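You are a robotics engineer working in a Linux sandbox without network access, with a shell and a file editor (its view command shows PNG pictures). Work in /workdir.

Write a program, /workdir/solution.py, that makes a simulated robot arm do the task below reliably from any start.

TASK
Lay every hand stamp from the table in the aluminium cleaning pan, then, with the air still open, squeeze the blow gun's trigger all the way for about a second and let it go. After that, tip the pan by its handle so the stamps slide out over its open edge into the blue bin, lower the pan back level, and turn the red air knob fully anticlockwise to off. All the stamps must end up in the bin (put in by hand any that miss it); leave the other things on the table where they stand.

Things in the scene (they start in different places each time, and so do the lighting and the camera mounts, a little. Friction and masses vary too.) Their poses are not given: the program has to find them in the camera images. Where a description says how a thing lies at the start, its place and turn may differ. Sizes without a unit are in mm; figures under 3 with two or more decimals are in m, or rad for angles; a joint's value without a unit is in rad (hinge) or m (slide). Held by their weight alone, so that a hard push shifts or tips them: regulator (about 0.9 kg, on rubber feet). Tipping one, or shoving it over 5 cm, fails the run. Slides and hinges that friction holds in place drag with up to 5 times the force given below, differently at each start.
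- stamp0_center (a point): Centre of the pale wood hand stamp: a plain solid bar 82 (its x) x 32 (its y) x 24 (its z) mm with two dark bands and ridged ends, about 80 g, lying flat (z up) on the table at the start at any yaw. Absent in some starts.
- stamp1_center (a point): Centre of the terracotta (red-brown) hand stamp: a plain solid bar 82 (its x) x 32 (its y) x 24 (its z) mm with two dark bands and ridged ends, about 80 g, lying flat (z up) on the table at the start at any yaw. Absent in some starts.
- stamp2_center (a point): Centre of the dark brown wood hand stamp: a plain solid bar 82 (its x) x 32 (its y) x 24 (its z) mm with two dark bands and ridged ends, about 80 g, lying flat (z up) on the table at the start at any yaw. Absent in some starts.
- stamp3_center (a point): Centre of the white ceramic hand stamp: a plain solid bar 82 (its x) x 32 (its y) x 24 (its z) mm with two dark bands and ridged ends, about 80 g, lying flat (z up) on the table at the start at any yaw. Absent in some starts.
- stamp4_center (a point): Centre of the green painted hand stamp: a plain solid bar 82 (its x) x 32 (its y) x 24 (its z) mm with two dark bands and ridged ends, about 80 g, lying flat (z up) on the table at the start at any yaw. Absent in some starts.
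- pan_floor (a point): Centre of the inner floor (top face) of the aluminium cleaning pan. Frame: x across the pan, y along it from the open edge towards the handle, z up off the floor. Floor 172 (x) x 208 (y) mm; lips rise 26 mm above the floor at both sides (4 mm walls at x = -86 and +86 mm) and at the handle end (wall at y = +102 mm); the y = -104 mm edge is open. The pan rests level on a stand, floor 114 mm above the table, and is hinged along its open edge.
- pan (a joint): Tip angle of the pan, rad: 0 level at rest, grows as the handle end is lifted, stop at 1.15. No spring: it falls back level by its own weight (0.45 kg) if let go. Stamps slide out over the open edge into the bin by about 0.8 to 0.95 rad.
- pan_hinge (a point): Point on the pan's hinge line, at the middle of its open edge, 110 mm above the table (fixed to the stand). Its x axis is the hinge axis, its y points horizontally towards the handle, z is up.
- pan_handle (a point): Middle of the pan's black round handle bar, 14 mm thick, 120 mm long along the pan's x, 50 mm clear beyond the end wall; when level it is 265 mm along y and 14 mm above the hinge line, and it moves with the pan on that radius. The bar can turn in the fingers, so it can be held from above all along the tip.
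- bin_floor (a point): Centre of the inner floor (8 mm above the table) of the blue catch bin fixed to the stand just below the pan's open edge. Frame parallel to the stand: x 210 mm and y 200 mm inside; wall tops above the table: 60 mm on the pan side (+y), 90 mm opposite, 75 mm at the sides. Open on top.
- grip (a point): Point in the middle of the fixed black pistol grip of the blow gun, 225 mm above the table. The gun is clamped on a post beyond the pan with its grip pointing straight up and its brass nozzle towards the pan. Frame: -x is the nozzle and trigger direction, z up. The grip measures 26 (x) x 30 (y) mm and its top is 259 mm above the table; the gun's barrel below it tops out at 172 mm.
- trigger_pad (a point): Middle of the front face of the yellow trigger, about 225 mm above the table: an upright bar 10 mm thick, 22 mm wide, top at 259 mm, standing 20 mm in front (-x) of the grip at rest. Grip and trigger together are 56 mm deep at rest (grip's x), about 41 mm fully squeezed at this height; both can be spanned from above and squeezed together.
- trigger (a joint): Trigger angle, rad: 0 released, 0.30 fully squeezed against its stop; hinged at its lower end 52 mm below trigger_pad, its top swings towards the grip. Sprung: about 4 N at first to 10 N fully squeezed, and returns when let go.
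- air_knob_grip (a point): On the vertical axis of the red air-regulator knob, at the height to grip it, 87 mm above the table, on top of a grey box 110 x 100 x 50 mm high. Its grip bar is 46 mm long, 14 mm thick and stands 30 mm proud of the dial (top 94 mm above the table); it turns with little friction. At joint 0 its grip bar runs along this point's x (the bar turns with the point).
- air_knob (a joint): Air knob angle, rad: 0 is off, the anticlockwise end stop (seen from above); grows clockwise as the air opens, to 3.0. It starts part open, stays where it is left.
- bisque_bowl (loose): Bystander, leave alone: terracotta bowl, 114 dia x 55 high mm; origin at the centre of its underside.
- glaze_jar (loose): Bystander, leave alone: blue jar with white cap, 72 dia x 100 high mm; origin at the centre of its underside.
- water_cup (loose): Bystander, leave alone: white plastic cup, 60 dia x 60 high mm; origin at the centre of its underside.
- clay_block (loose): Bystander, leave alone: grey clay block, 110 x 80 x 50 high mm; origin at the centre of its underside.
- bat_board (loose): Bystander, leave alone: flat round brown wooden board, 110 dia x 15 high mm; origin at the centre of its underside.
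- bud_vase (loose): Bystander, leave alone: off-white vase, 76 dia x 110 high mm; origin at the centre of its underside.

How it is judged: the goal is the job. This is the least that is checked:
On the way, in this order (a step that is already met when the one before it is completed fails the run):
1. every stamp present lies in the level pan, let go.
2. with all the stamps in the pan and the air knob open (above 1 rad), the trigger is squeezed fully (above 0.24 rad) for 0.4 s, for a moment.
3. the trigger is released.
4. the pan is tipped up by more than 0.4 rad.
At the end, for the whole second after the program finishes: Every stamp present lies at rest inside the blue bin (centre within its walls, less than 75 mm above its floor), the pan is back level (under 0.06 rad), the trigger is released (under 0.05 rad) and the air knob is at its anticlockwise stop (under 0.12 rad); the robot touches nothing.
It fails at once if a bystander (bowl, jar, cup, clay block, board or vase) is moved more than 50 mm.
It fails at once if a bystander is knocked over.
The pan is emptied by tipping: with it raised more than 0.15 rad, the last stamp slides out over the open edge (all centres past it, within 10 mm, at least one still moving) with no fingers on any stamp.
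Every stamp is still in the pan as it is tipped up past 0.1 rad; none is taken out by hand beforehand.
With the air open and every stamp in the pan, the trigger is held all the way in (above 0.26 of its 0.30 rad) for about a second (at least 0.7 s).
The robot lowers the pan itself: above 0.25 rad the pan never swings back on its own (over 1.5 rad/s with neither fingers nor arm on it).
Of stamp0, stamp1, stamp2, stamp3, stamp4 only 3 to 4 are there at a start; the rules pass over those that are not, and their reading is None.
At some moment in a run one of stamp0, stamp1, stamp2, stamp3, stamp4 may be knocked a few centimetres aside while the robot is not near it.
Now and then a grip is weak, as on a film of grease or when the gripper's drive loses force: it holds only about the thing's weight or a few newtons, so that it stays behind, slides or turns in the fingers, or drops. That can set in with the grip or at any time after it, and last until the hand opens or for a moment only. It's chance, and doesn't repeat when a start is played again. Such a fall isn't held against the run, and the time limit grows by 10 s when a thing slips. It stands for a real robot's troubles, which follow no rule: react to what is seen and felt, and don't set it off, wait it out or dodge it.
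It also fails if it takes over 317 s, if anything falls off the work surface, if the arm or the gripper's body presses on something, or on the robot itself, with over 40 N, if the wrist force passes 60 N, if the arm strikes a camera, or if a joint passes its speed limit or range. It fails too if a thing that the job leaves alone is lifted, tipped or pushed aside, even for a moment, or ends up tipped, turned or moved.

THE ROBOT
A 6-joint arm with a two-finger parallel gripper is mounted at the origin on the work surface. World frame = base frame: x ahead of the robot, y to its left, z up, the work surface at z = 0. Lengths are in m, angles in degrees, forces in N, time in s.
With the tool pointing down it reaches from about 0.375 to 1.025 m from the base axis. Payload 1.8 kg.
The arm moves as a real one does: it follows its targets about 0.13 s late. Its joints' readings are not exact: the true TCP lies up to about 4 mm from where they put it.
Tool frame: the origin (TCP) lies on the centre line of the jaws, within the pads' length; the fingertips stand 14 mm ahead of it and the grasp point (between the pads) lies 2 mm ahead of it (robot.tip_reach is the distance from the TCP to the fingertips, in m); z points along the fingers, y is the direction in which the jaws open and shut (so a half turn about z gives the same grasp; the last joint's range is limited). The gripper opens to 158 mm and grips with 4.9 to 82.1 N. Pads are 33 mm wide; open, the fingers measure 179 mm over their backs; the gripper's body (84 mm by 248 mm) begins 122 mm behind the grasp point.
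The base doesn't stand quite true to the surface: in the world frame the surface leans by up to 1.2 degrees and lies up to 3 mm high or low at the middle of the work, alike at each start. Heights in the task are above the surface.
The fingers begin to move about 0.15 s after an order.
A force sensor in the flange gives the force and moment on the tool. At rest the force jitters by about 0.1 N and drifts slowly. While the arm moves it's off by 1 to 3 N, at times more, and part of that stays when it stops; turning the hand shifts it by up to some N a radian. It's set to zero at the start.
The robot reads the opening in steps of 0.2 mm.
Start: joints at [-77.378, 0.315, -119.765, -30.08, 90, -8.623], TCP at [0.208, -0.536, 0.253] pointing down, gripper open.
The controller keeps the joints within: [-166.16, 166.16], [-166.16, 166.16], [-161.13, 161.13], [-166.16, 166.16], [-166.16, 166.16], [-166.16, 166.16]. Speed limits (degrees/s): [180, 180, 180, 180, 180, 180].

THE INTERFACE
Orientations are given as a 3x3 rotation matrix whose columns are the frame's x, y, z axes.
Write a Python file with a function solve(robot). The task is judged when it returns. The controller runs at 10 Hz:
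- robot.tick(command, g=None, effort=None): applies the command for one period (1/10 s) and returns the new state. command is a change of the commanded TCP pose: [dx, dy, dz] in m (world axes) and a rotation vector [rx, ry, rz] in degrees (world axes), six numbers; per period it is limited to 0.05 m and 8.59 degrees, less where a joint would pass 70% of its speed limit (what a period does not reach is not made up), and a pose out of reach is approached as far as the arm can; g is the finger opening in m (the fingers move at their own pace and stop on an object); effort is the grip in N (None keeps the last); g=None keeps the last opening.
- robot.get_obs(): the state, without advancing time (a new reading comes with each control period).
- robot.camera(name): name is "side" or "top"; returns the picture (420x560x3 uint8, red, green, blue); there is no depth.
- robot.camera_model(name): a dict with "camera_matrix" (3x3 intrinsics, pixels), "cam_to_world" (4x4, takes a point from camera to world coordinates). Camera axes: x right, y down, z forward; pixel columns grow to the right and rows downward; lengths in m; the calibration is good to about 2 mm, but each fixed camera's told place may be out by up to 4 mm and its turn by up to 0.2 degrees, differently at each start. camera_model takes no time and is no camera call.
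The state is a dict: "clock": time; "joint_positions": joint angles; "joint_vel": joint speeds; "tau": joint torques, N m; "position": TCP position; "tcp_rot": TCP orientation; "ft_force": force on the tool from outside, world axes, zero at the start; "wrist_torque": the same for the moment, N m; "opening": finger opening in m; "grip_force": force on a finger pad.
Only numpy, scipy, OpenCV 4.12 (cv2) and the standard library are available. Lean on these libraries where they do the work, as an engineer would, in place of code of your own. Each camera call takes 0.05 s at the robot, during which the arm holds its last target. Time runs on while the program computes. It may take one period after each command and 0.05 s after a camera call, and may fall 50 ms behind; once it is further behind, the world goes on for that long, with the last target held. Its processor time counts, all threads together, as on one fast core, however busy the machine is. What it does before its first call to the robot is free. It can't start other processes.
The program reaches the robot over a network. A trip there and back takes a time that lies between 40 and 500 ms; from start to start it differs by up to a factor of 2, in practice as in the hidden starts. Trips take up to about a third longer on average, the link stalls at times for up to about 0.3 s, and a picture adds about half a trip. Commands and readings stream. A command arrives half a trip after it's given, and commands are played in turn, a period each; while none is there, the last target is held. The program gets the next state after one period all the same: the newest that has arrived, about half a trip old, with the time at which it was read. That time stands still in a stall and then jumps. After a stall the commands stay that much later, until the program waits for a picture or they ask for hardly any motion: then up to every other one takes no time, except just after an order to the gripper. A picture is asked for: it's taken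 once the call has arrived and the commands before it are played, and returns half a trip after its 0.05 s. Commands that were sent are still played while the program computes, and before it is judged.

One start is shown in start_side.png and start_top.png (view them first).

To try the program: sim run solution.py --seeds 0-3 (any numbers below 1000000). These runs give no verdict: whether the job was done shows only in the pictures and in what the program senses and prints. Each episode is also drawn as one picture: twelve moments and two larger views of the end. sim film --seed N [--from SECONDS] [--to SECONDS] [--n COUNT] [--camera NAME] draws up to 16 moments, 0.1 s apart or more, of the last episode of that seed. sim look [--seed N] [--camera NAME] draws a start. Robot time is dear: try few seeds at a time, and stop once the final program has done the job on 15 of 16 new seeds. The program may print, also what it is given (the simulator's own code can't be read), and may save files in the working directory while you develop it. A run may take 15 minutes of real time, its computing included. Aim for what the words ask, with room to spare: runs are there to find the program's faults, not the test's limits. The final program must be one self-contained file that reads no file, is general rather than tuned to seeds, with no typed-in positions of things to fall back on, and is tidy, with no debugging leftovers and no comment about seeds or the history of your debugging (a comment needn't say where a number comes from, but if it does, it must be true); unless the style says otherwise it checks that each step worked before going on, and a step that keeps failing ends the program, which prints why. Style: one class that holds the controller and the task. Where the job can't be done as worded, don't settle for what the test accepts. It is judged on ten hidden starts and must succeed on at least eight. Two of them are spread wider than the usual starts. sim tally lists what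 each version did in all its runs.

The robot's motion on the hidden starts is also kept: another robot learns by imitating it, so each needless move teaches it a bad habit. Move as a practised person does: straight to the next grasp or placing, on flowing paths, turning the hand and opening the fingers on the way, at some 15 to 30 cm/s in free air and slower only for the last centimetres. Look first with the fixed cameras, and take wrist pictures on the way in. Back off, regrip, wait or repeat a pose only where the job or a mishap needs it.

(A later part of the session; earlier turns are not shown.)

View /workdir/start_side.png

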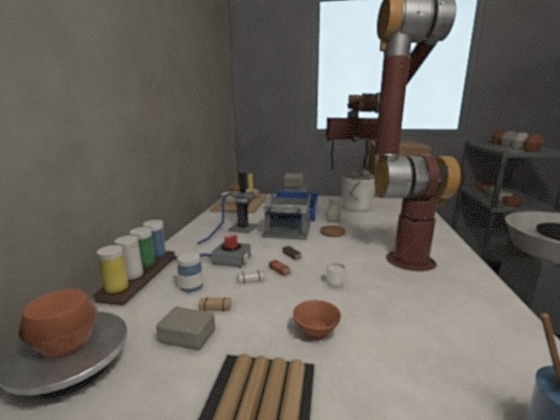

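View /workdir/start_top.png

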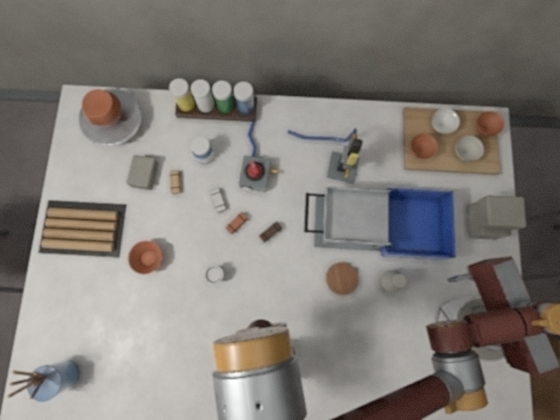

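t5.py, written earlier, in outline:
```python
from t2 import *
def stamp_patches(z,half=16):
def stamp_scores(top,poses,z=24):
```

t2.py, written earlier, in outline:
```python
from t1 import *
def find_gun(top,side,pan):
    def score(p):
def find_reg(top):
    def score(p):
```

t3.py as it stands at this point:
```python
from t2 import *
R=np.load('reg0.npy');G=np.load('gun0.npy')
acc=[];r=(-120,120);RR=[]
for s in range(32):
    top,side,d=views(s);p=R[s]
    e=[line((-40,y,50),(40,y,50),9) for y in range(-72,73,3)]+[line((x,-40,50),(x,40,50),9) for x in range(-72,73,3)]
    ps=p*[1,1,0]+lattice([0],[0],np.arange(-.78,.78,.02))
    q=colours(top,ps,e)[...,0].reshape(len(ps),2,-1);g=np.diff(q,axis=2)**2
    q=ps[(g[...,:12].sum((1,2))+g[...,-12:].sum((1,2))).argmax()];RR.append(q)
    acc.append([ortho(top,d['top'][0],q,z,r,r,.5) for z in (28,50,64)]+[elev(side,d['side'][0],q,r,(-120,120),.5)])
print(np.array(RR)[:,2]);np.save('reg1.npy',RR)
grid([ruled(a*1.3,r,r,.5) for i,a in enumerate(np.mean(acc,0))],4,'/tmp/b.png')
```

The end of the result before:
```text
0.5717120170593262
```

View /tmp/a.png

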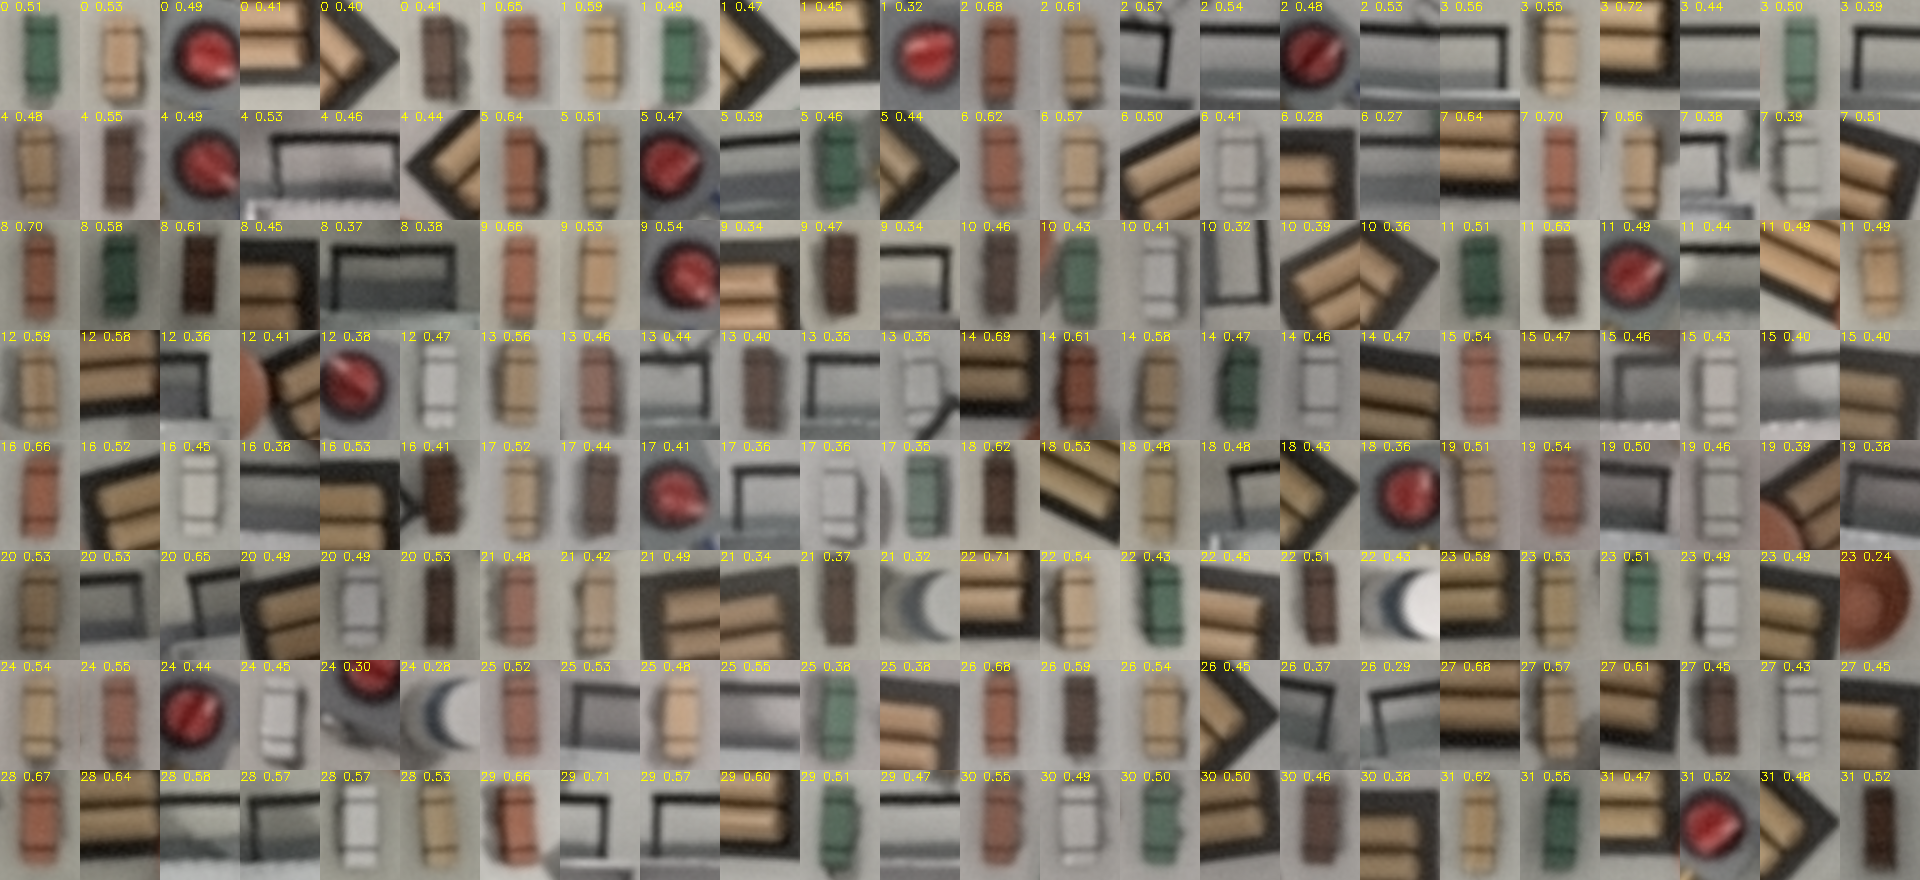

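```bash
cd /workdir; cat > t6.py <<'E'
from t5 import *
r=np.load('st.npy')
lab={0:'gp...d',1:'tpg...',2:'tp....',3:'.p..g.',4:'pd....',5:'tp..g.',6:'tp.w..',7:'.tp.w.',8:'tgd...',9:'tp..d.',10:'dgw...',11:'gd...p',12:'p....w',13:'pt.d.w',14:'.tpgw.',15:'t..w..',16:'t.w..d',17:'pd..wg',18:'d.p...',19:'pt.w..',20:'p...wd',21:'tp..d.',22:'.pg.d.',23:'.pgw..',24:'pt.w..',25:'t.p.g.',26:'tdp...',27:'.p.dw.',28:'t...wp',29:'t...g.',30:'twg.d.',31:'pg...d'}
from collections import defaultdict
Q=defaultdict(list);I=defaultdict(list)
for x in r:
    k=lab[int(x[0])][int(x[1])]
    if k=='.':continue
    top,side,d=views(int(x[0]));Q[k].append(x[6:]);I[k].append(ortho(top,d['top'][0],x[2:5],24,(-60,60),(-40,40),.25))
for k in Q: print(k,len(Q[k]),'\n',np.min(Q[k],0),'\n',np.mean(Q[k],0),'\n',np.max(Q[k],0))
grid([ruled(np.mean(I[k],0),(-60,60),(-40,40),.25,10) for k in I],5,'/tmp/a.png')
E
python3 t6.py
```

View /tmp/a.png

```text
g 15 
 [ 0.4052 -0.1462 -0.0114  0.0911  0.1051  0.1933  0.0018] 
 [ 0.5688 -0.1153  0.0009  0.1302  0.196   0.2545  0.0063] 
 [ 0.7305 -0.0743  0.0104  0.1573  0.2776  0.305   0.0163]
p 26 
 [0.7009 0.0838 0.1245 0.1235 0.1732 0.1941 0.0014] 
 [0.8761 0.121  0.1954 0.1552 0.2134 0.2535 0.0066] 
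 [1.0109 0.1621 0.238  0.1786 0.2571 0.3033 0.0329]
d 17 
 [0.2788 0.0674 0.0606 0.0358 0.1686 0.328  0.0015] 
 [0.4338 0.0878 0.0814 0.0718 0.3185 0.3985 0.0053] 
 [0.5389 0.1062 0.1007 0.1034 0.447  0.4718 0.0214]
t 19 
 [0.5286 0.1677 0.1365 0.1083 0.2052 0.2778 0.0008] 
 [0.6731 0.2357 0.1958 0.134  0.3202 0.3721 0.0048] 
 [0.7187 0.2884 0.2269 0.1645 0.4065 0.4329 0.0114]
w 16 
 [ 1.0292 -0.0351 -0.048   0.1253  0.0204  0.1141  0.001 ] 
 [ 1.0961 -0.0012 -0.009   0.1552  0.1023  0.174   0.0035] 
 [1.1996 0.0156 0.0184 0.1818 0.1985 0.3014 0.0104]
```

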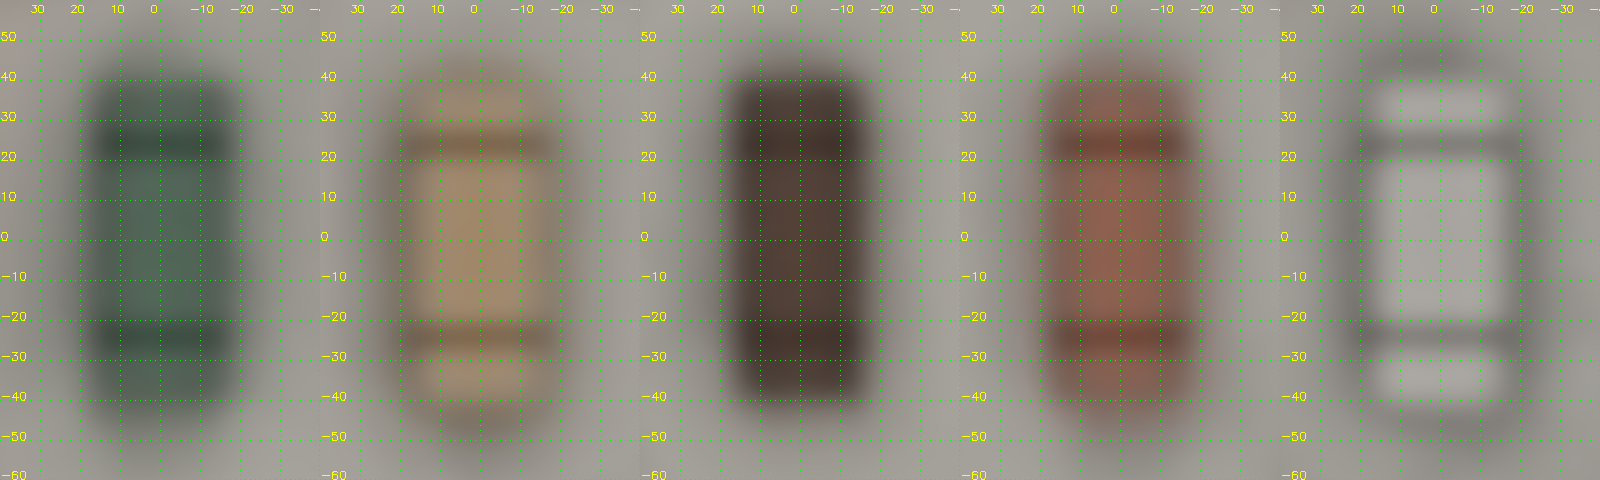

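```bash
cd /workdir; cat >> vis.py <<'E'
STAMP_TINTS = {"pale wood": (0.88, 0.12, 0.20), "terracotta": (0.66, 0.24, 0.20), "dark wood": (0.42, 0.09, 0.08),
               "white": (1.10, 0.0, 0.0), "green": (0.57, -0.12, 0.0)}
def stamp_scores(top, poses, z=24):
    signs = (-1, 1)
    corners = lattice(signs, signs)
    patches = [lattice([s * 5, s * 14], [-8, 8], [z]) for s in signs]
    patches += [line((s * 33, -8, z), (s * 33, 8, z), 2) for s in signs]
    patches += [line((s * 24, t * 3, z), (s * 24, t * 10, z), 2) for s, t in corners]
    patches += [line((s * 10, t * 24, z), (s * 32, t * 24, z), 2) for s, t in corners]
    patches += [line((s * 49, -8, z), (s * 49, 8, z), 2) for s in signs]
    patches += [[(s * 24, t * 26, z)] for s, t in corners]
    seen = colours(top, poses, patches) * np.float32([1, 2, 2])
    body, light = seen[:, :2].mean(1), seen[..., 0]
    apart = np.sqrt(((seen - body[:, None]) ** 2).sum(2))
    bands = (np.minimum(light[:, :2], light[:, 2:4]).repeat(2, 1) - light[:, 4:8]) / (body[:, :1] + 0.2)
    bands = np.minimum(bands, 0.36 - bands)
    banded = bands.min(1) + bands.mean(1)
    outline = np.sort(np.minimum(apart[:, 8:14], 0.4), 1)[:, 1:3].mean(1)
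    bands_end = np.minimum(np.sort(light[:, 14:] - light[:, 4:8], 1)[:, 1], 0.1)
    shape = 2 * banded + outline + bands_end - 1.5 * apart[:, :4].mean(1)
    tints = np.float32(list(STAMP_TINTS.values())) * np.float32([1, 2, 2])
    off = (body[:, None] - tints) * np.float32([0.4, 1, 1])
    off = np.sqrt((off ** 2).sum(2)) - 0.05 - 0.25 * np.hypot(*tints.T[1:])
    return shape[:, None] - 3 * np.maximum(off, 0) - 2 * (off - off.min(1, keepdims=True))
def stamp_spots(top, xy, z):
    """Places where something stands out"""
    L=top.pixels[...,0]
    thin=cv2.morphologyEx(cv2.blur(L,(2,2)),cv2.MORPH_BLACKHAT,np.ones((5,5)))
    busy=cv2.dilate(np.maximum(thin,cv2.morphologyEx(L,cv2.MORPH_BLACKHAT,np.ones((19,19)))/6),np.ones((17,17)))
    uv=project(top,np.c_[xy,np.full(len(xy),z*MM)]).round().astype(int).clip(0,np.array(L.shape[::-1])-1)
    return xy[busy[uv[:,1],uv[:,0]]>.06]
E
cat > t7.py <<'E'
from t2 import *
ims=[]
for s in range(32):
    top,side,d=views(s);t=time.time()
    xy=lattice(np.arange(.2,.85,.006),np.arange(-.7,.65,.006));xy=xy[np.hypot(*xy.T)>.33];n=len(xy);xy=stamp_spots(top,xy,24)
    ps=np.c_[xy.repeat(12,0),np.tile(np.arange(12)*np.pi/12,len(xy))]
    V=stamp_scores(top,ps);out=[]
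    for k in range(5):
        v=V[:,k].copy();c=[]
        for j in range(3):
            c.append(refine(lambda p:stamp_scores(top,p)[:,k],ps[v.argmax()],.002,.08,3));v[np.hypot(*(ps[:,:2]-c[-1][0][:2]).T)<.035]=-9
        c.sort(key=lambda x:-x[1]);p,w=c[0];out.append('%.2f/%.2f'%(w,c[1][1]))
        a=ortho(top,d['top'][0],p,24,(-55,55),(-40,40),.85).clip(0,255).astype(np.uint8);cv2.putText(a,'%d %.2f'%(s,w),(0,10),0,.4,(255,255,0));ims.append(a)
    print(s,out,len(xy)/n,time.time()-t)
grid(ims,20,'/tmp/a.png')
log,pics,mt,ms=pickle.load(open('probe.pkl','rb'));ims=[]
for t,s,o in pics:
    top=make_view(t,mt);side=make_view(s,ms)
    c=(o['position']-.328*o['tcp_rot'][:,2]-TABLE_ORIGIN)@TABLE_ROT;z=c[2]*1e3
    def sc(p):
        q=colours(top,p,[[x] for r in (25,33) for x in ring(r,z)])[...,2];return np.sort(q[:,:24]-q[:,24:],1)[:,4:].clip(-1,.15).mean(1)
    p,v=best(sc,around(c,.012,.002,[0]),turn=0,step=.001);print((p-c)[:2]*1e3,v)
    ims.append(ruled(ortho(top,t,[*c[:2],0],z,(-60,60),(-60,60),.3),(-60,60),(-60,60),.3,10))
grid(ims,4,'/tmp/b.png')
E
python3 t7.py
```

View /tmp/a.png

View /tmp/b.png

```text
0 ['1.04/0.59', '0.84/0.56', '0.84/0.78', '0.25/0.17', '0.90/0.08'] 0.5468284468241289 0.5677103996276855
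1 ['1.11/0.63', '0.92/0.78', '0.86/0.63', '0.28/0.17', '0.93/0.26'] 0.5156958417893691 0.3909764289855957
2 ['1.09/0.50', '0.96/0.84', '0.91/0.84', '0.77/0.51', '0.49/0.17'] 0.5604300703830044 0.4534573554992676
3 ['0.86/0.67', '0.51/0.46', '0.84/0.55', '0.51/0.50', '0.95/0.42'] 0.5781769506455374 0.5606780052185059
4 ['1.02/0.88', '0.49/0.45', '0.81/0.81', '0.76/0.46', '0.38/0.25'] 0.5544280841141673 0.5290448665618896
5 ['1.06/0.66', '0.92/0.52', '0.86/0.75', '0.50/0.44', '0.96/0.27'] 0.5394015285634095 0.5399453639984131
6 ['1.12/0.71', '0.95/0.74', '0.84/0.82', '0.79/0.32', '0.34/0.24'] 0.5017919599291852 0.5564239025115967
7 ['1.05/0.65', '1.04/0.72', '0.85/0.77', '0.72/0.39', '0.70/0.38'] 0.5329677447212746 0.6400444507598877
8 ['0.69/0.57', '1.11/0.59', '0.88/0.84', '0.41/0.23', '1.07/0.36'] 0.5582279027591865 0.6335666179656982
9 ['1.09/0.61', '0.97/0.88', '0.77/0.69', '0.54/0.51', '0.11/0.07'] 0.506757632022108 0.5629119873046875
10 ['0.64/0.60', '0.59/0.45', '0.80/0.73', '0.54/0.50', '0.88/0.12'] 0.5250658491299279 0.5596847534179688
11 ['0.95/0.81', '0.89/0.61', '0.91/0.79', '0.32/0.30', '0.96/0.16'] 0.558875599119133 0.6051256656646729
12 ['1.06/0.59', '0.86/0.58', '0.78/0.62', '0.82/0.41', '0.63/0.41'] 0.593419404982944 0.5994443893432617
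13 ['1.07/0.78', '0.90/0.65', '0.73/0.54', '0.68/0.53', '0.25/0.13'] 0.4773522172805389 0.4305849075317383
14 ['1.08/0.63', '1.05/0.56', '0.73/0.73', '0.86/0.60', '1.01/0.34'] 0.57951552312276 0.4647369384765625
15 ['0.72/0.54', '0.88/0.44', '0.80/0.77', '0.79/0.52', '0.20/0.04'] 0.5344358564704866 0.47797226905822754
16 ['0.60/0.58', '0.99/0.53', '0.84/0.69', '0.86/0.52', '0.23/0.12'] 0.5583574420311758 0.5278589725494385
17 ['0.98/0.66', '0.48/0.40', '0.75/0.67', '0.76/0.50', '0.71/0.30'] 0.46578004231616216 0.4773976802825928
18 ['1.00/0.55', '0.44/0.40', '0.88/0.86', '0.66/0.22', '0.25/0.21'] 0.5428990889071204 0.6075782775878906
19 ['0.97/0.73', '0.96/0.57', '0.79/0.75', '0.78/0.20', '0.50/0.25'] 0.5362062265210069 0.48414015769958496
20 ['1.06/0.65', '0.68/0.56', '0.91/0.85', '0.83/0.30', '0.85/0.20'] 0.5270952977244268 0.5046093463897705
21 ['0.86/0.55', '0.93/0.36', '0.78/0.76', '0.72/0.36', '0.33/0.22'] 0.5656980007772356 0.6144654750823975
22 ['0.89/0.58', '0.49/0.35', '0.81/0.74', '0.62/0.37', '0.97/0.35'] 0.5490737942052766 0.5651402473449707
23 ['1.03/0.57', '0.51/0.46', '0.74/0.62', '0.70/0.49', '0.98/0.53'] 0.5710954704434561 0.528545618057251
24 ['1.11/0.60', '0.89/0.43', '0.73/0.68', '0.67/0.41', '0.36/0.21'] 0.555939375620709 0.5305483341217041
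25 ['0.90/0.73', '0.90/0.48', '0.80/0.76', '0.46/0.38', '0.78/0.30'] 0.5449285375016193 0.5118715763092041
26 ['1.03/0.70', '0.98/0.65', '0.90/0.79', '0.33/0.22', '0.22/0.17'] 0.5125005397469666 0.49320340156555176
27 ['0.95/0.67', '0.53/0.40', '0.95/0.86', '0.88/0.58', '0.28/0.21'] 0.5694114599075953 0.5882844924926758
28 ['1.08/0.60', '1.03/0.50', '0.80/0.70', '0.71/0.57', '0.97/0.30'] 0.6145343063171985 0.6585798263549805
29 ['1.00/0.65', '0.98/0.71', '0.87/0.66', '0.61/0.55', '1.04/0.55'] 0.5227341422341206 0.5010778903961182
30 ['0.68/0.62', '0.91/0.54', '0.83/0.80', '0.87/0.42', '0.95/0.36'] 0.5609050477136318 0.5501925945281982
31 ['1.11/0.63', '0.85/0.38', '0.81/0.74', '0.32/0.21', '1.03/0.10'] 0.5851720713329591 0.602741003036499
[-0.125 -0.25 ] 0.15000002
[3.625 0.25 ] 0.15000002
[0.875 2.25 ] 0.15000002
[ 1.25  10.125] 0.13596773
[-1.25   2.375] 0.15000002
[-0.5    1.625] 0.15000002
[-0.25  1.25] 0.15000002
[-0.875  3.   ] 0.15000002
```

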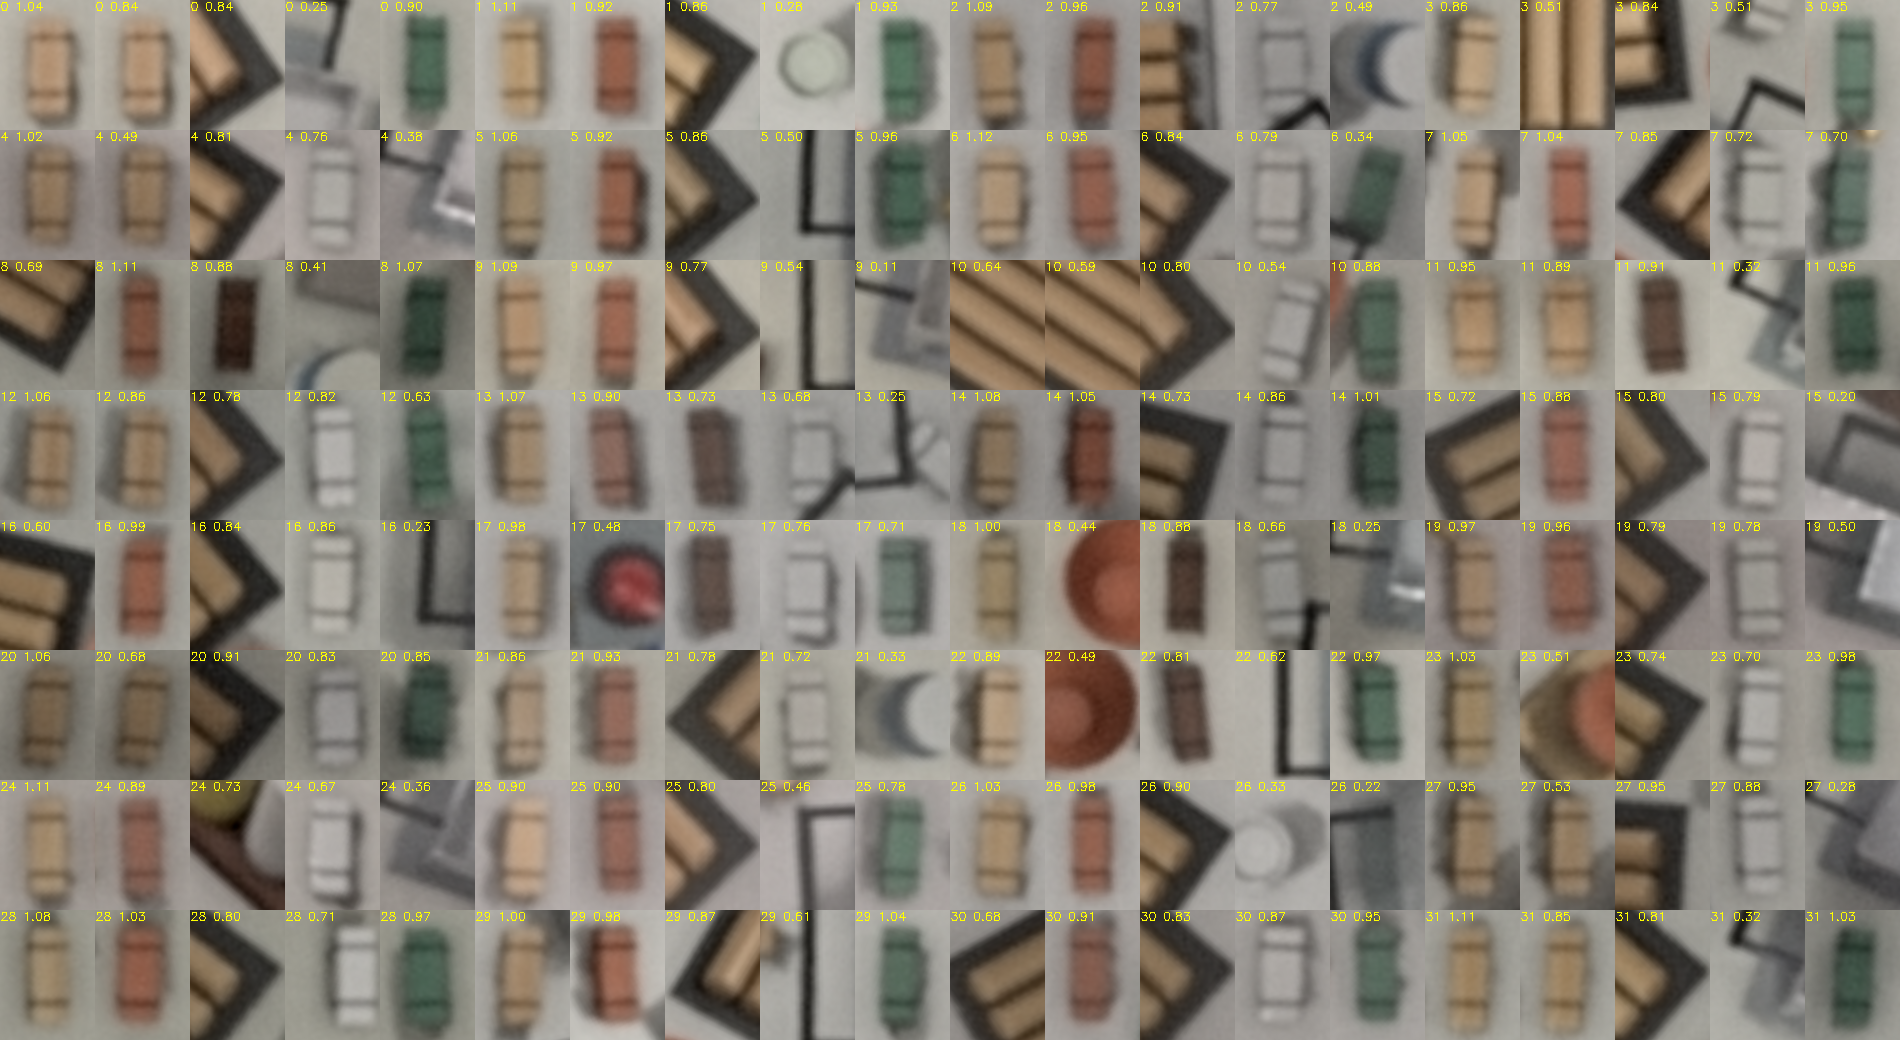

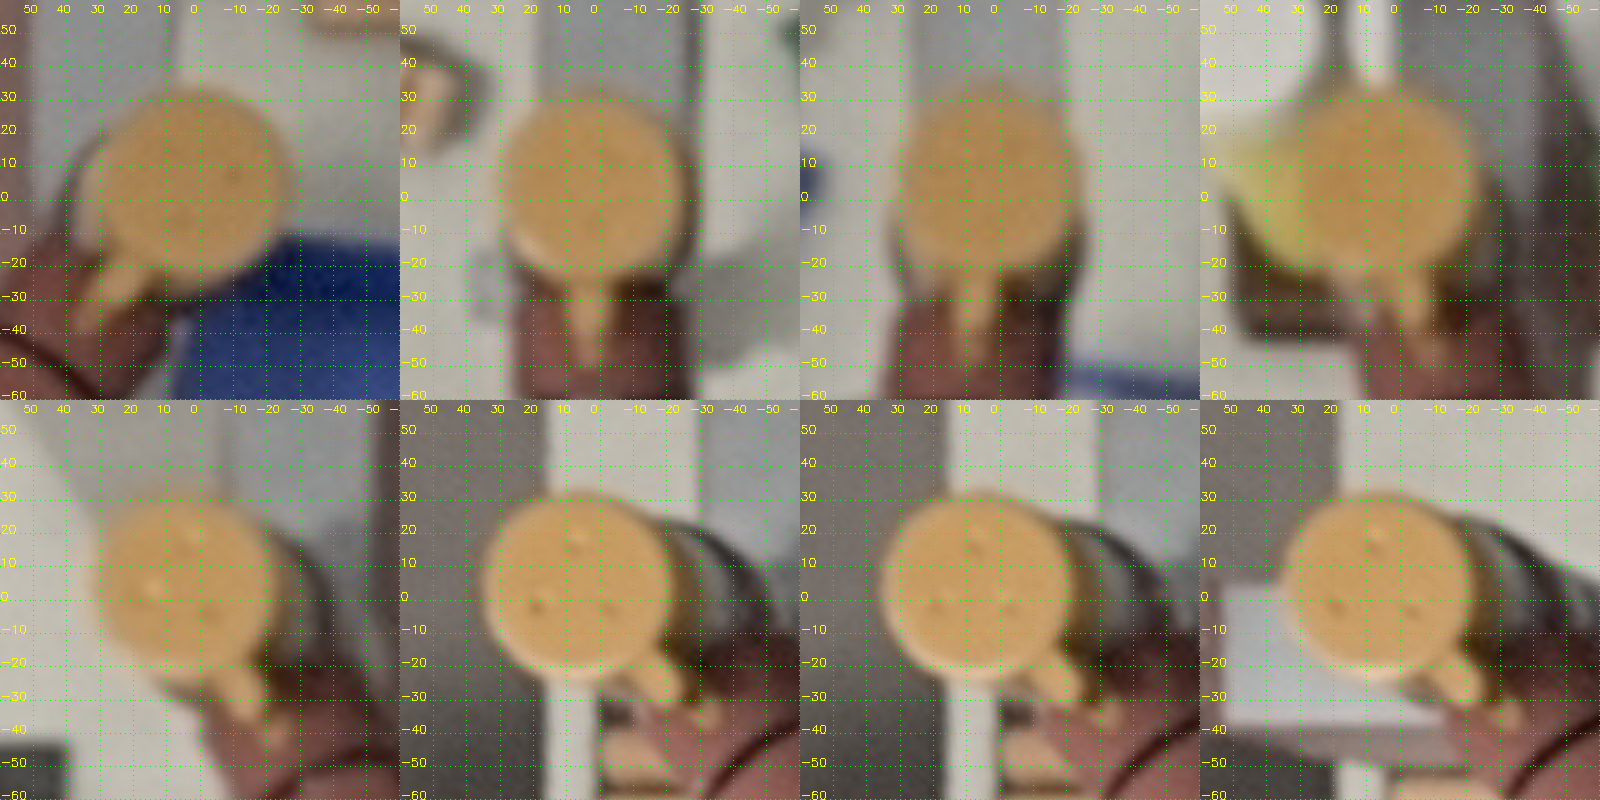

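```bash
cd /workdir; cat >> vis.py <<'E'
TINTS = np.float32(list(STAMP_TINTS.values()))
def spots(view, poses, points):
    return colours(view, poses, np.asarray(points,float)[:, None])
def stamp_score(top, poses, z=24):
    """How much each pose looks like the top face of a stamp, and of which kind."""
    body = lattice([-33, -14, 0, 14, 33], [-9, 0, 9], [z])
    bands = lattice([-24, 24], [-9, 0, 9], [z])
    outside = np.vstack([lattice([-24, 0, 24], [-25, 25], [z]), lattice([-50, 50], [-8, 8], [z])])
    seen = spots(top, poses, np.vstack([body, bands, outside])) * np.float32([1, 2, 2])
    tint = seen[:, 3:12].mean(1)
    light = seen[..., 0] / (tint[:, :1] + 0.2)
    apart = np.sqrt(((seen - tint[:, None]) ** 2) @ np.ones(3,np.float32))
    uneven = np.sort(apart[:, :15], 1)[:, :-2].mean(1)
    dips = np.minimum(light[:, [0, 1, 2, 12, 13, 14]], light[:, [3, 4, 5, 9, 10, 11]]) - light[:, 15:21]
    banded = np.sort(np.minimum(dips, 0.36 - dips), 1)[:, 1:4].mean(1)
    bands_end = np.sort(light[:, [21, 22, 25, 26]] - light[:, [15, 17, 18, 20]], 1)[:, 1:].clip(None, 0.08).mean(1)
    outline = np.sort(apart[:, 21:], 1)[:, 2:7].clip(None, 0.35).mean(1)
    off = np.linalg.norm((tint[:, None] - TINTS * np.float32([1, 2, 2])) * np.float32([0.35, 1, 0.8]), axis=2)
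    kind = off.argmin(1)
    off = np.maximum(off.min(1) - 0.07 - 0.5 * np.hypot(*TINTS[kind, 1:].T), 0)
    gain = np.where(kind == 3, 5.5, 3)
    return gain * banded + 1.3 * outline + 2 * bands_end - 5 * uneven - 3 * off, kind
def stamp_faces(z):
    faces=block(-41,41,-16,16,z-24,z)
    return faces+[np.vstack([block(u-1.5,u+1.5,-16,16,0,z)[4] for u in (s*24,)]) for s in(-1,1)]
E
cat > t7.py <<'E'
from t2 import *
ims=[];T=[];F=[]
for s in range(32):
    top,side,d=views(s);t=time.time()
    xy=lattice(np.arange(.2,.85,.005),np.arange(-.7,.65,.005));xy=xy[np.hypot(*xy.T)>.33];n=len(xy)
    q=spots(top,np.c_[xy,xy[:,0]*0],np.vstack([ring(8,24,4)]))
    xy=xy[np.ptp(q,axis=1).max(1)<.08];xy=stamp_spots(top,xy,24)
    ps=np.c_[xy.repeat(12,0),np.tile(np.arange(12)*np.pi/12,len(xy))]
    v,K=stamp_score(top,ps);c=[];t1=time.time()
    for j in range(14):
        c.append(refine(lambda p:stamp_score(top,p)[0],ps[v.argmax()],.002,.08,3));v[np.hypot(*(ps[:,:2]-c[-1][0][:2]).T)<.028]=-9
    c.sort(key=lambda x:-x[1]);t2=time.time();e=[]
    for p,w in c[:5]:
        p2,m=fit(misfit_of(top,stamp_faces(24),p,2),p,[.002,.002,.06])
        if w>.6:e.append(((p2-p)*[1e3,1e3,57]).round(1))
        a=ortho(top,d['top'][0],p2,24,(-55,55),(-40,40),.85).clip(0,255).astype(np.uint8);cv2.putText(a,'%d %.2f %d'%(s,w,stamp_score(top,p)[1][0]),(0,10),0,.4,(255,255,0));a[64,::3]=a[::3,47]=255;ims.append(a)
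    print(s,['%.2f'%x[1] for x in c[:6]],'%.2f %.2f %.2f %.2f'%(len(xy)/n,t1-t,t2-t1,time.time()-t2),*e)
grid(ims,20,'/tmp/a.png')
E
python3 t7.py
```

View /tmp/a.png

```text
0 ['0.83', '0.82', '0.77', '0.41', '0.36', '0.35'] 0.22 0.29 0.05 0.07 [-0.1 -0.8  1. ] [ 1.9 -1.   1.6] [-2.3 -1.2  3.3]
1 ['0.85', '0.84', '0.67', '0.60', '0.36', '0.32'] 0.21 0.21 0.05 0.05 [-0.2 -1.1  0. ] [0.2 1.2 0.2] [ 1.1 -0.6  3.3]
2 ['1.09', '0.83', '0.81', '0.70', '0.64', '0.43'] 0.22 0.21 0.07 0.07 [ 0.3 -3.3 15.1] [-0.  -1.7  3.4] [ 0.5 -1.8 -3.7] [-0.1 -2.  -1.6] [ 1.9 -0.1 -0.4]
3 ['1.01', '0.88', '0.75', '0.54', '0.43', '0.41'] 0.21 0.21 0.07 0.09 [-1.6  0.4  4.5] [-1.5 -1.4  1.3] [ 0.3  0.6 10.7]
4 ['1.16', '0.83', '0.76', '0.41', '0.35', '0.31'] 0.21 0.26 0.09 0.10 [-0.4 -0.2 -3.2] [-0.1 -0.8  3.5] [ 1.6 -0.2 -4.1]
5 ['0.90', '0.89', '0.70', '0.40', '0.40', '0.36'] 0.22 0.27 0.05 0.06 [ 2.  -0.9 -2.5] [-0.4 -0.1 -0.4] [-0.5 -1.7  5.7]
6 ['1.09', '0.91', '0.71', '0.43', '0.38', '0.37'] 0.20 0.28 0.08 0.10 [-4.5 -1.9 -2.5] [ 0.1 -0.5 -0.3] [ 0.9  1.  -3.3]
7 ['1.14', '0.85', '0.73', '0.69', '0.39', '0.38'] 0.17 0.25 0.06 0.08 [ 0.   0.1 -6. ] [-2.   0.9 -6.3] [-2.1 -0.5  2.7] [-0.3  0.1 -2.4]
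8 ['0.97', '0.82', '0.76', '0.40', '0.38', '0.37'] 0.19 0.23 0.08 0.09 [ 0.6 -0.5 -0.9] [ 0.  -0.1 -5.4] [-1.8 -1.3 -6.5]
9 ['0.86', '0.75', '0.64', '0.54', '0.44', '0.36'] 0.20 0.20 0.08 0.10 [ 1.7  1.  -1.1] [ 0.5 -2.5 -2.4] [-1.8  0.2 -1.3]
10 ['1.09', '0.78', '0.71', '0.43', '0.39', '0.39'] 0.21 0.27 0.08 0.11 [ 0.2 -0.1  0.8] [ 2.2 -1.7 -0.5] [-0.2 -1.3 -4.8]
11 ['0.85', '0.79', '0.70', '0.41', '0.39', '0.37'] 0.21 0.24 0.07 0.10 [ 1.  -1.1  3.4] [ 1.7  1.  -7.6] [ 0.5 -0.1  5.6]
12 ['1.16', '0.83', '0.71', '0.51', '0.40', '0.37'] 0.22 0.27 0.09 0.08 [ 1.1 -0.3 -4.9] [-0.5 -0.6  0.5] [-1.5  6.5  2.7]
13 ['1.02', '0.84', '0.80', '0.78', '0.70', '0.55'] 0.19 0.25 0.08 0.10 [-2.   3.7 -8.8] [-0.5  0.6  1.7] [-0.7  2.4  0.8] [-0.4 -0.9 -1.2] [-1.8 -1.4 -0.1]
14 ['1.23', '0.94', '0.90', '0.79', '0.61', '0.46'] 0.21 0.24 0.08 0.09 [1.4 0.6 0.7] [ 0.2 -0.5 -5.8] [-1.  -1.   0.7] [0.4 0.4 1. ] [  2.8 -10.2 -12.1]
15 ['1.08', '0.69', '0.55', '0.55', '0.50', '0.43'] 0.20 0.22 0.07 0.10 [ 1.7 -3.   1.4] [-1.5  2.1  5.3]
16 ['1.15', '0.72', '0.64', '0.41', '0.37', '0.36'] 0.21 0.26 0.08 0.10 [-2.  -2.2  0.3] [ 1.3  1.1 -3.8] [-3.5  1.2  0.7]
17 ['1.07', '0.82', '0.76', '0.72', '0.69', '0.43'] 0.19 0.23 0.07 0.09 [ 1.3 -1.4 -3.2] [ 0.5 -0.9 -3.2] [ 0.4 -0.9  2.8] [-1.7  0.2  1.3] [ 1.8 -5.6  6.3]
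18 ['1.12', '0.88', '0.82', '0.40', '0.39', '0.37'] 0.21 0.33 0.09 0.10 [ 0.2  1.4 -2.7] [-0.3  1.4  2.1] [ 2.3 -0.2  0. ]
19 ['1.09', '0.80', '0.74', '0.51', '0.44', '0.44'] 0.19 0.27 0.08 0.11 [ 0.2 -1.9 -4.2] [0.1 0.4 7.2] [-0.6  1.7  4.6]
20 ['1.21', '0.90', '0.80', '0.74', '0.59', '0.51'] 0.20 0.28 0.09 0.12 [ 1.2 -0.1  0.6] [  0.9   0.7 -11.8] [  1.    1.9 -11.5] [ 0.1  0.5 -0.2]
21 ['1.01', '0.77', '0.72', '0.67', '0.58', '0.42'] 0.22 0.28 0.08 0.10 [-0.6 -0.1 -3.2] [ 0.5 -1.5 -5. ] [-0.3 -0.5  3.1] [-3.3 -0.2 -1.3]
22 ['0.87', '0.84', '0.77', '0.45', '0.45', '0.39'] 0.19 0.27 0.09 0.13 [-2.4  1.   2.9] [1.3 1.1 6.8] [-2.8  0.7 -0.7]
23 ['1.15', '0.89', '0.85', '0.49', '0.40', '0.39'] 0.21 0.34 0.09 0.12 [ 0.  -0.7 -2.8] [ 0.5  1.  -3.9] [-0.9  1.7 -5.2]
24 ['1.03', '0.86', '0.69', '0.50', '0.48', '0.40'] 0.21 0.23 0.07 0.06 [ 0.3 -1.2 -5.1] [-0.5 -1.3 -0.7] [-0.7 -1.1 -0.6]
25 ['0.78', '0.75', '0.72', '0.71', '0.68', '0.48'] 0.21 0.24 0.06 0.06 [-0.3 -0.6 -4. ] [10.4  0.6 -4.1] [-0.8  1.3 -2.3] [ 0.2 -0.4 -4.5] [-3.3 -0.1  0.9]
26 ['0.83', '0.76', '0.71', '0.42', '0.36', '0.35'] 0.21 0.21 0.07 0.06 [ 0.5 -0.   2.5] [ 1.1  0.8 -0.7] [ 0.6  0.2 -6.2]
27 ['1.18', '0.79', '0.76', '0.50', '0.48', '0.44'] 0.20 0.24 0.07 0.07 [-1.2  0.2  1.5] [ 0.2  1.3 -8.4] [-1.4  1.5  2.6]
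28 ['1.12', '0.92', '0.90', '0.74', '0.48', '0.48'] 0.22 0.23 0.07 0.08 [-0.3 -0.9 -3.6] [-1.2  3.  -5.7] [ 1.1  0.9 -1.1] [-1.   1.  -2.3]
29 ['0.96', '0.83', '0.80', '0.72', '0.71', '0.59'] 0.18 0.21 0.05 0.05 [-0.5  0.5 -1. ] [ 0.5 -1.4 -2.5] [-2.4  3.6 -1.2] [0.3 1.1 6.5] [-1.4  2.4 -0.1]
30 ['1.21', '0.88', '0.75', '0.74', '0.61', '0.50'] 0.21 0.24 0.08 0.11 [-0.6 -0.2  3.8] [0.6 2.7 2.1] [-0.3  3.2  1.6] [-0.4  1.7  1.5] [-1.  -0.1  5.8]
31 ['0.94', '0.85', '0.76', '0.39', '0.37', '0.36'] 0.22 0.31 0.10 0.11 [-0.8  0.5 -0.7] [ 1.2 -0.6 -1.3] [-2.4 -1.5  2.1]
```

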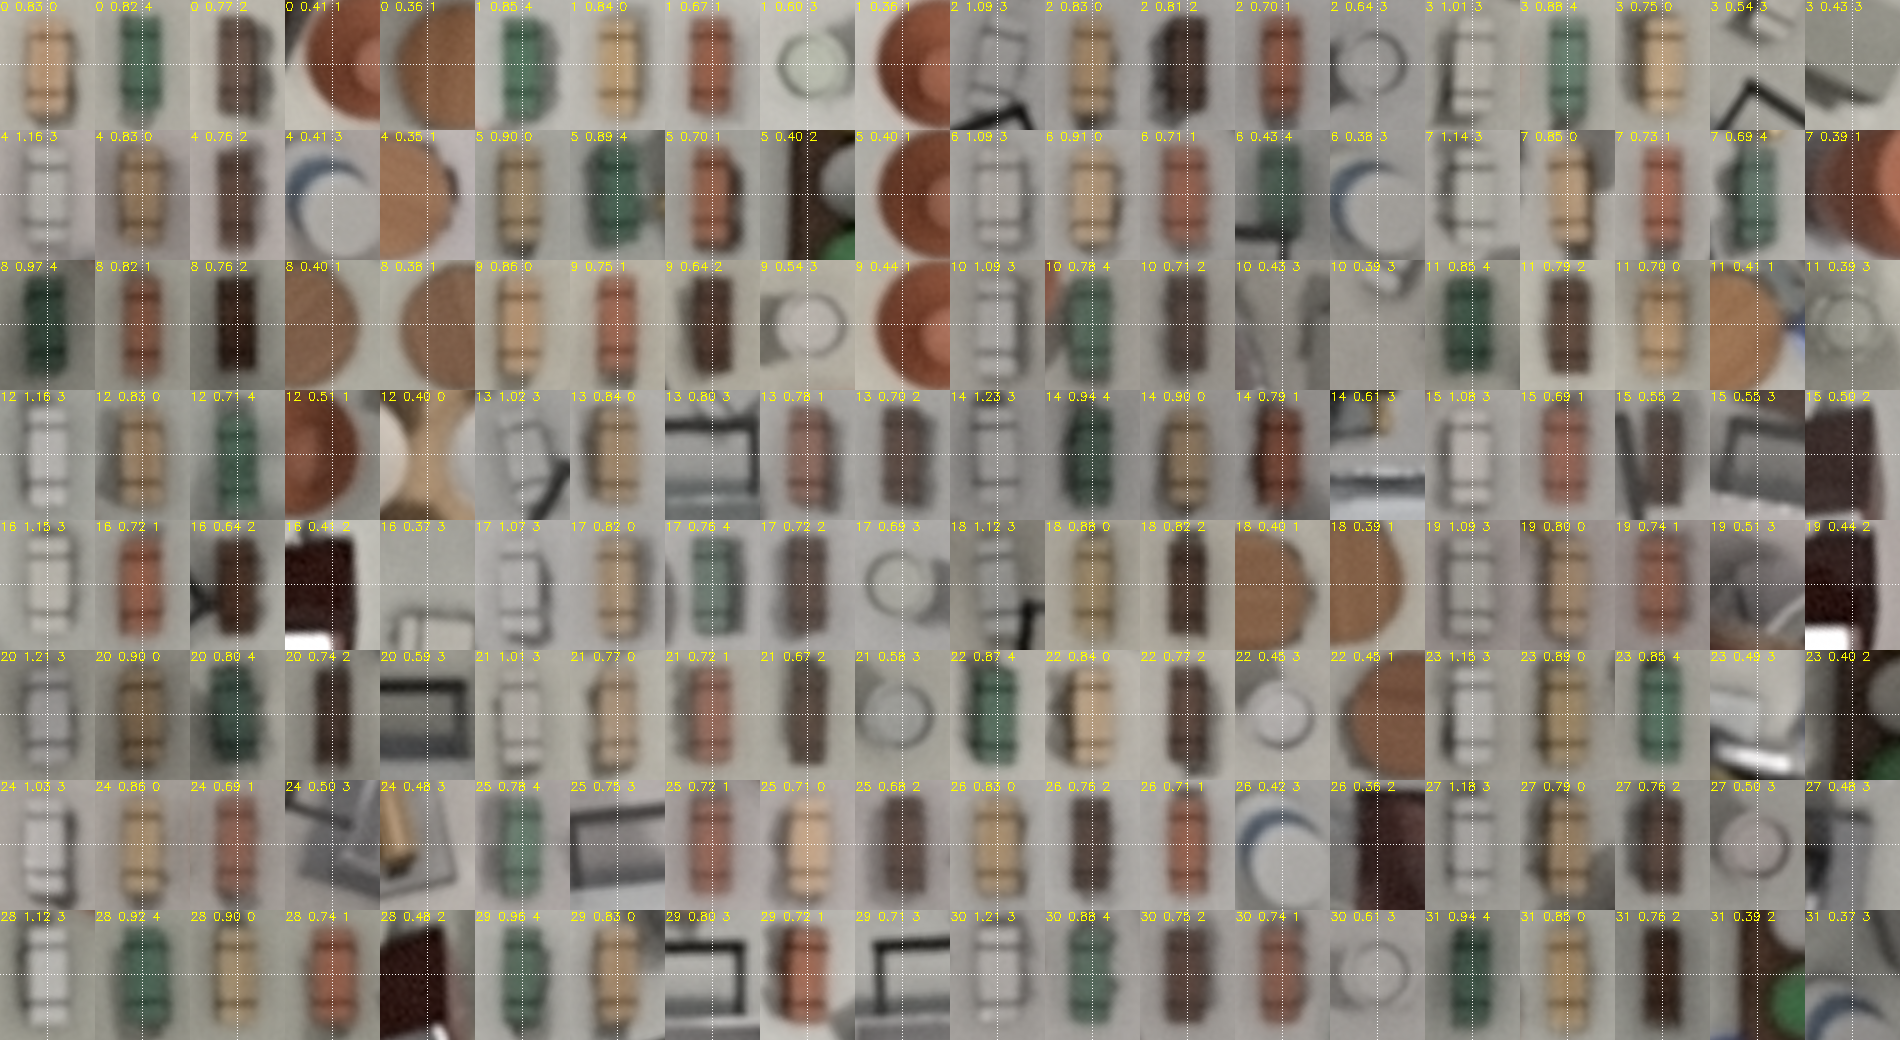

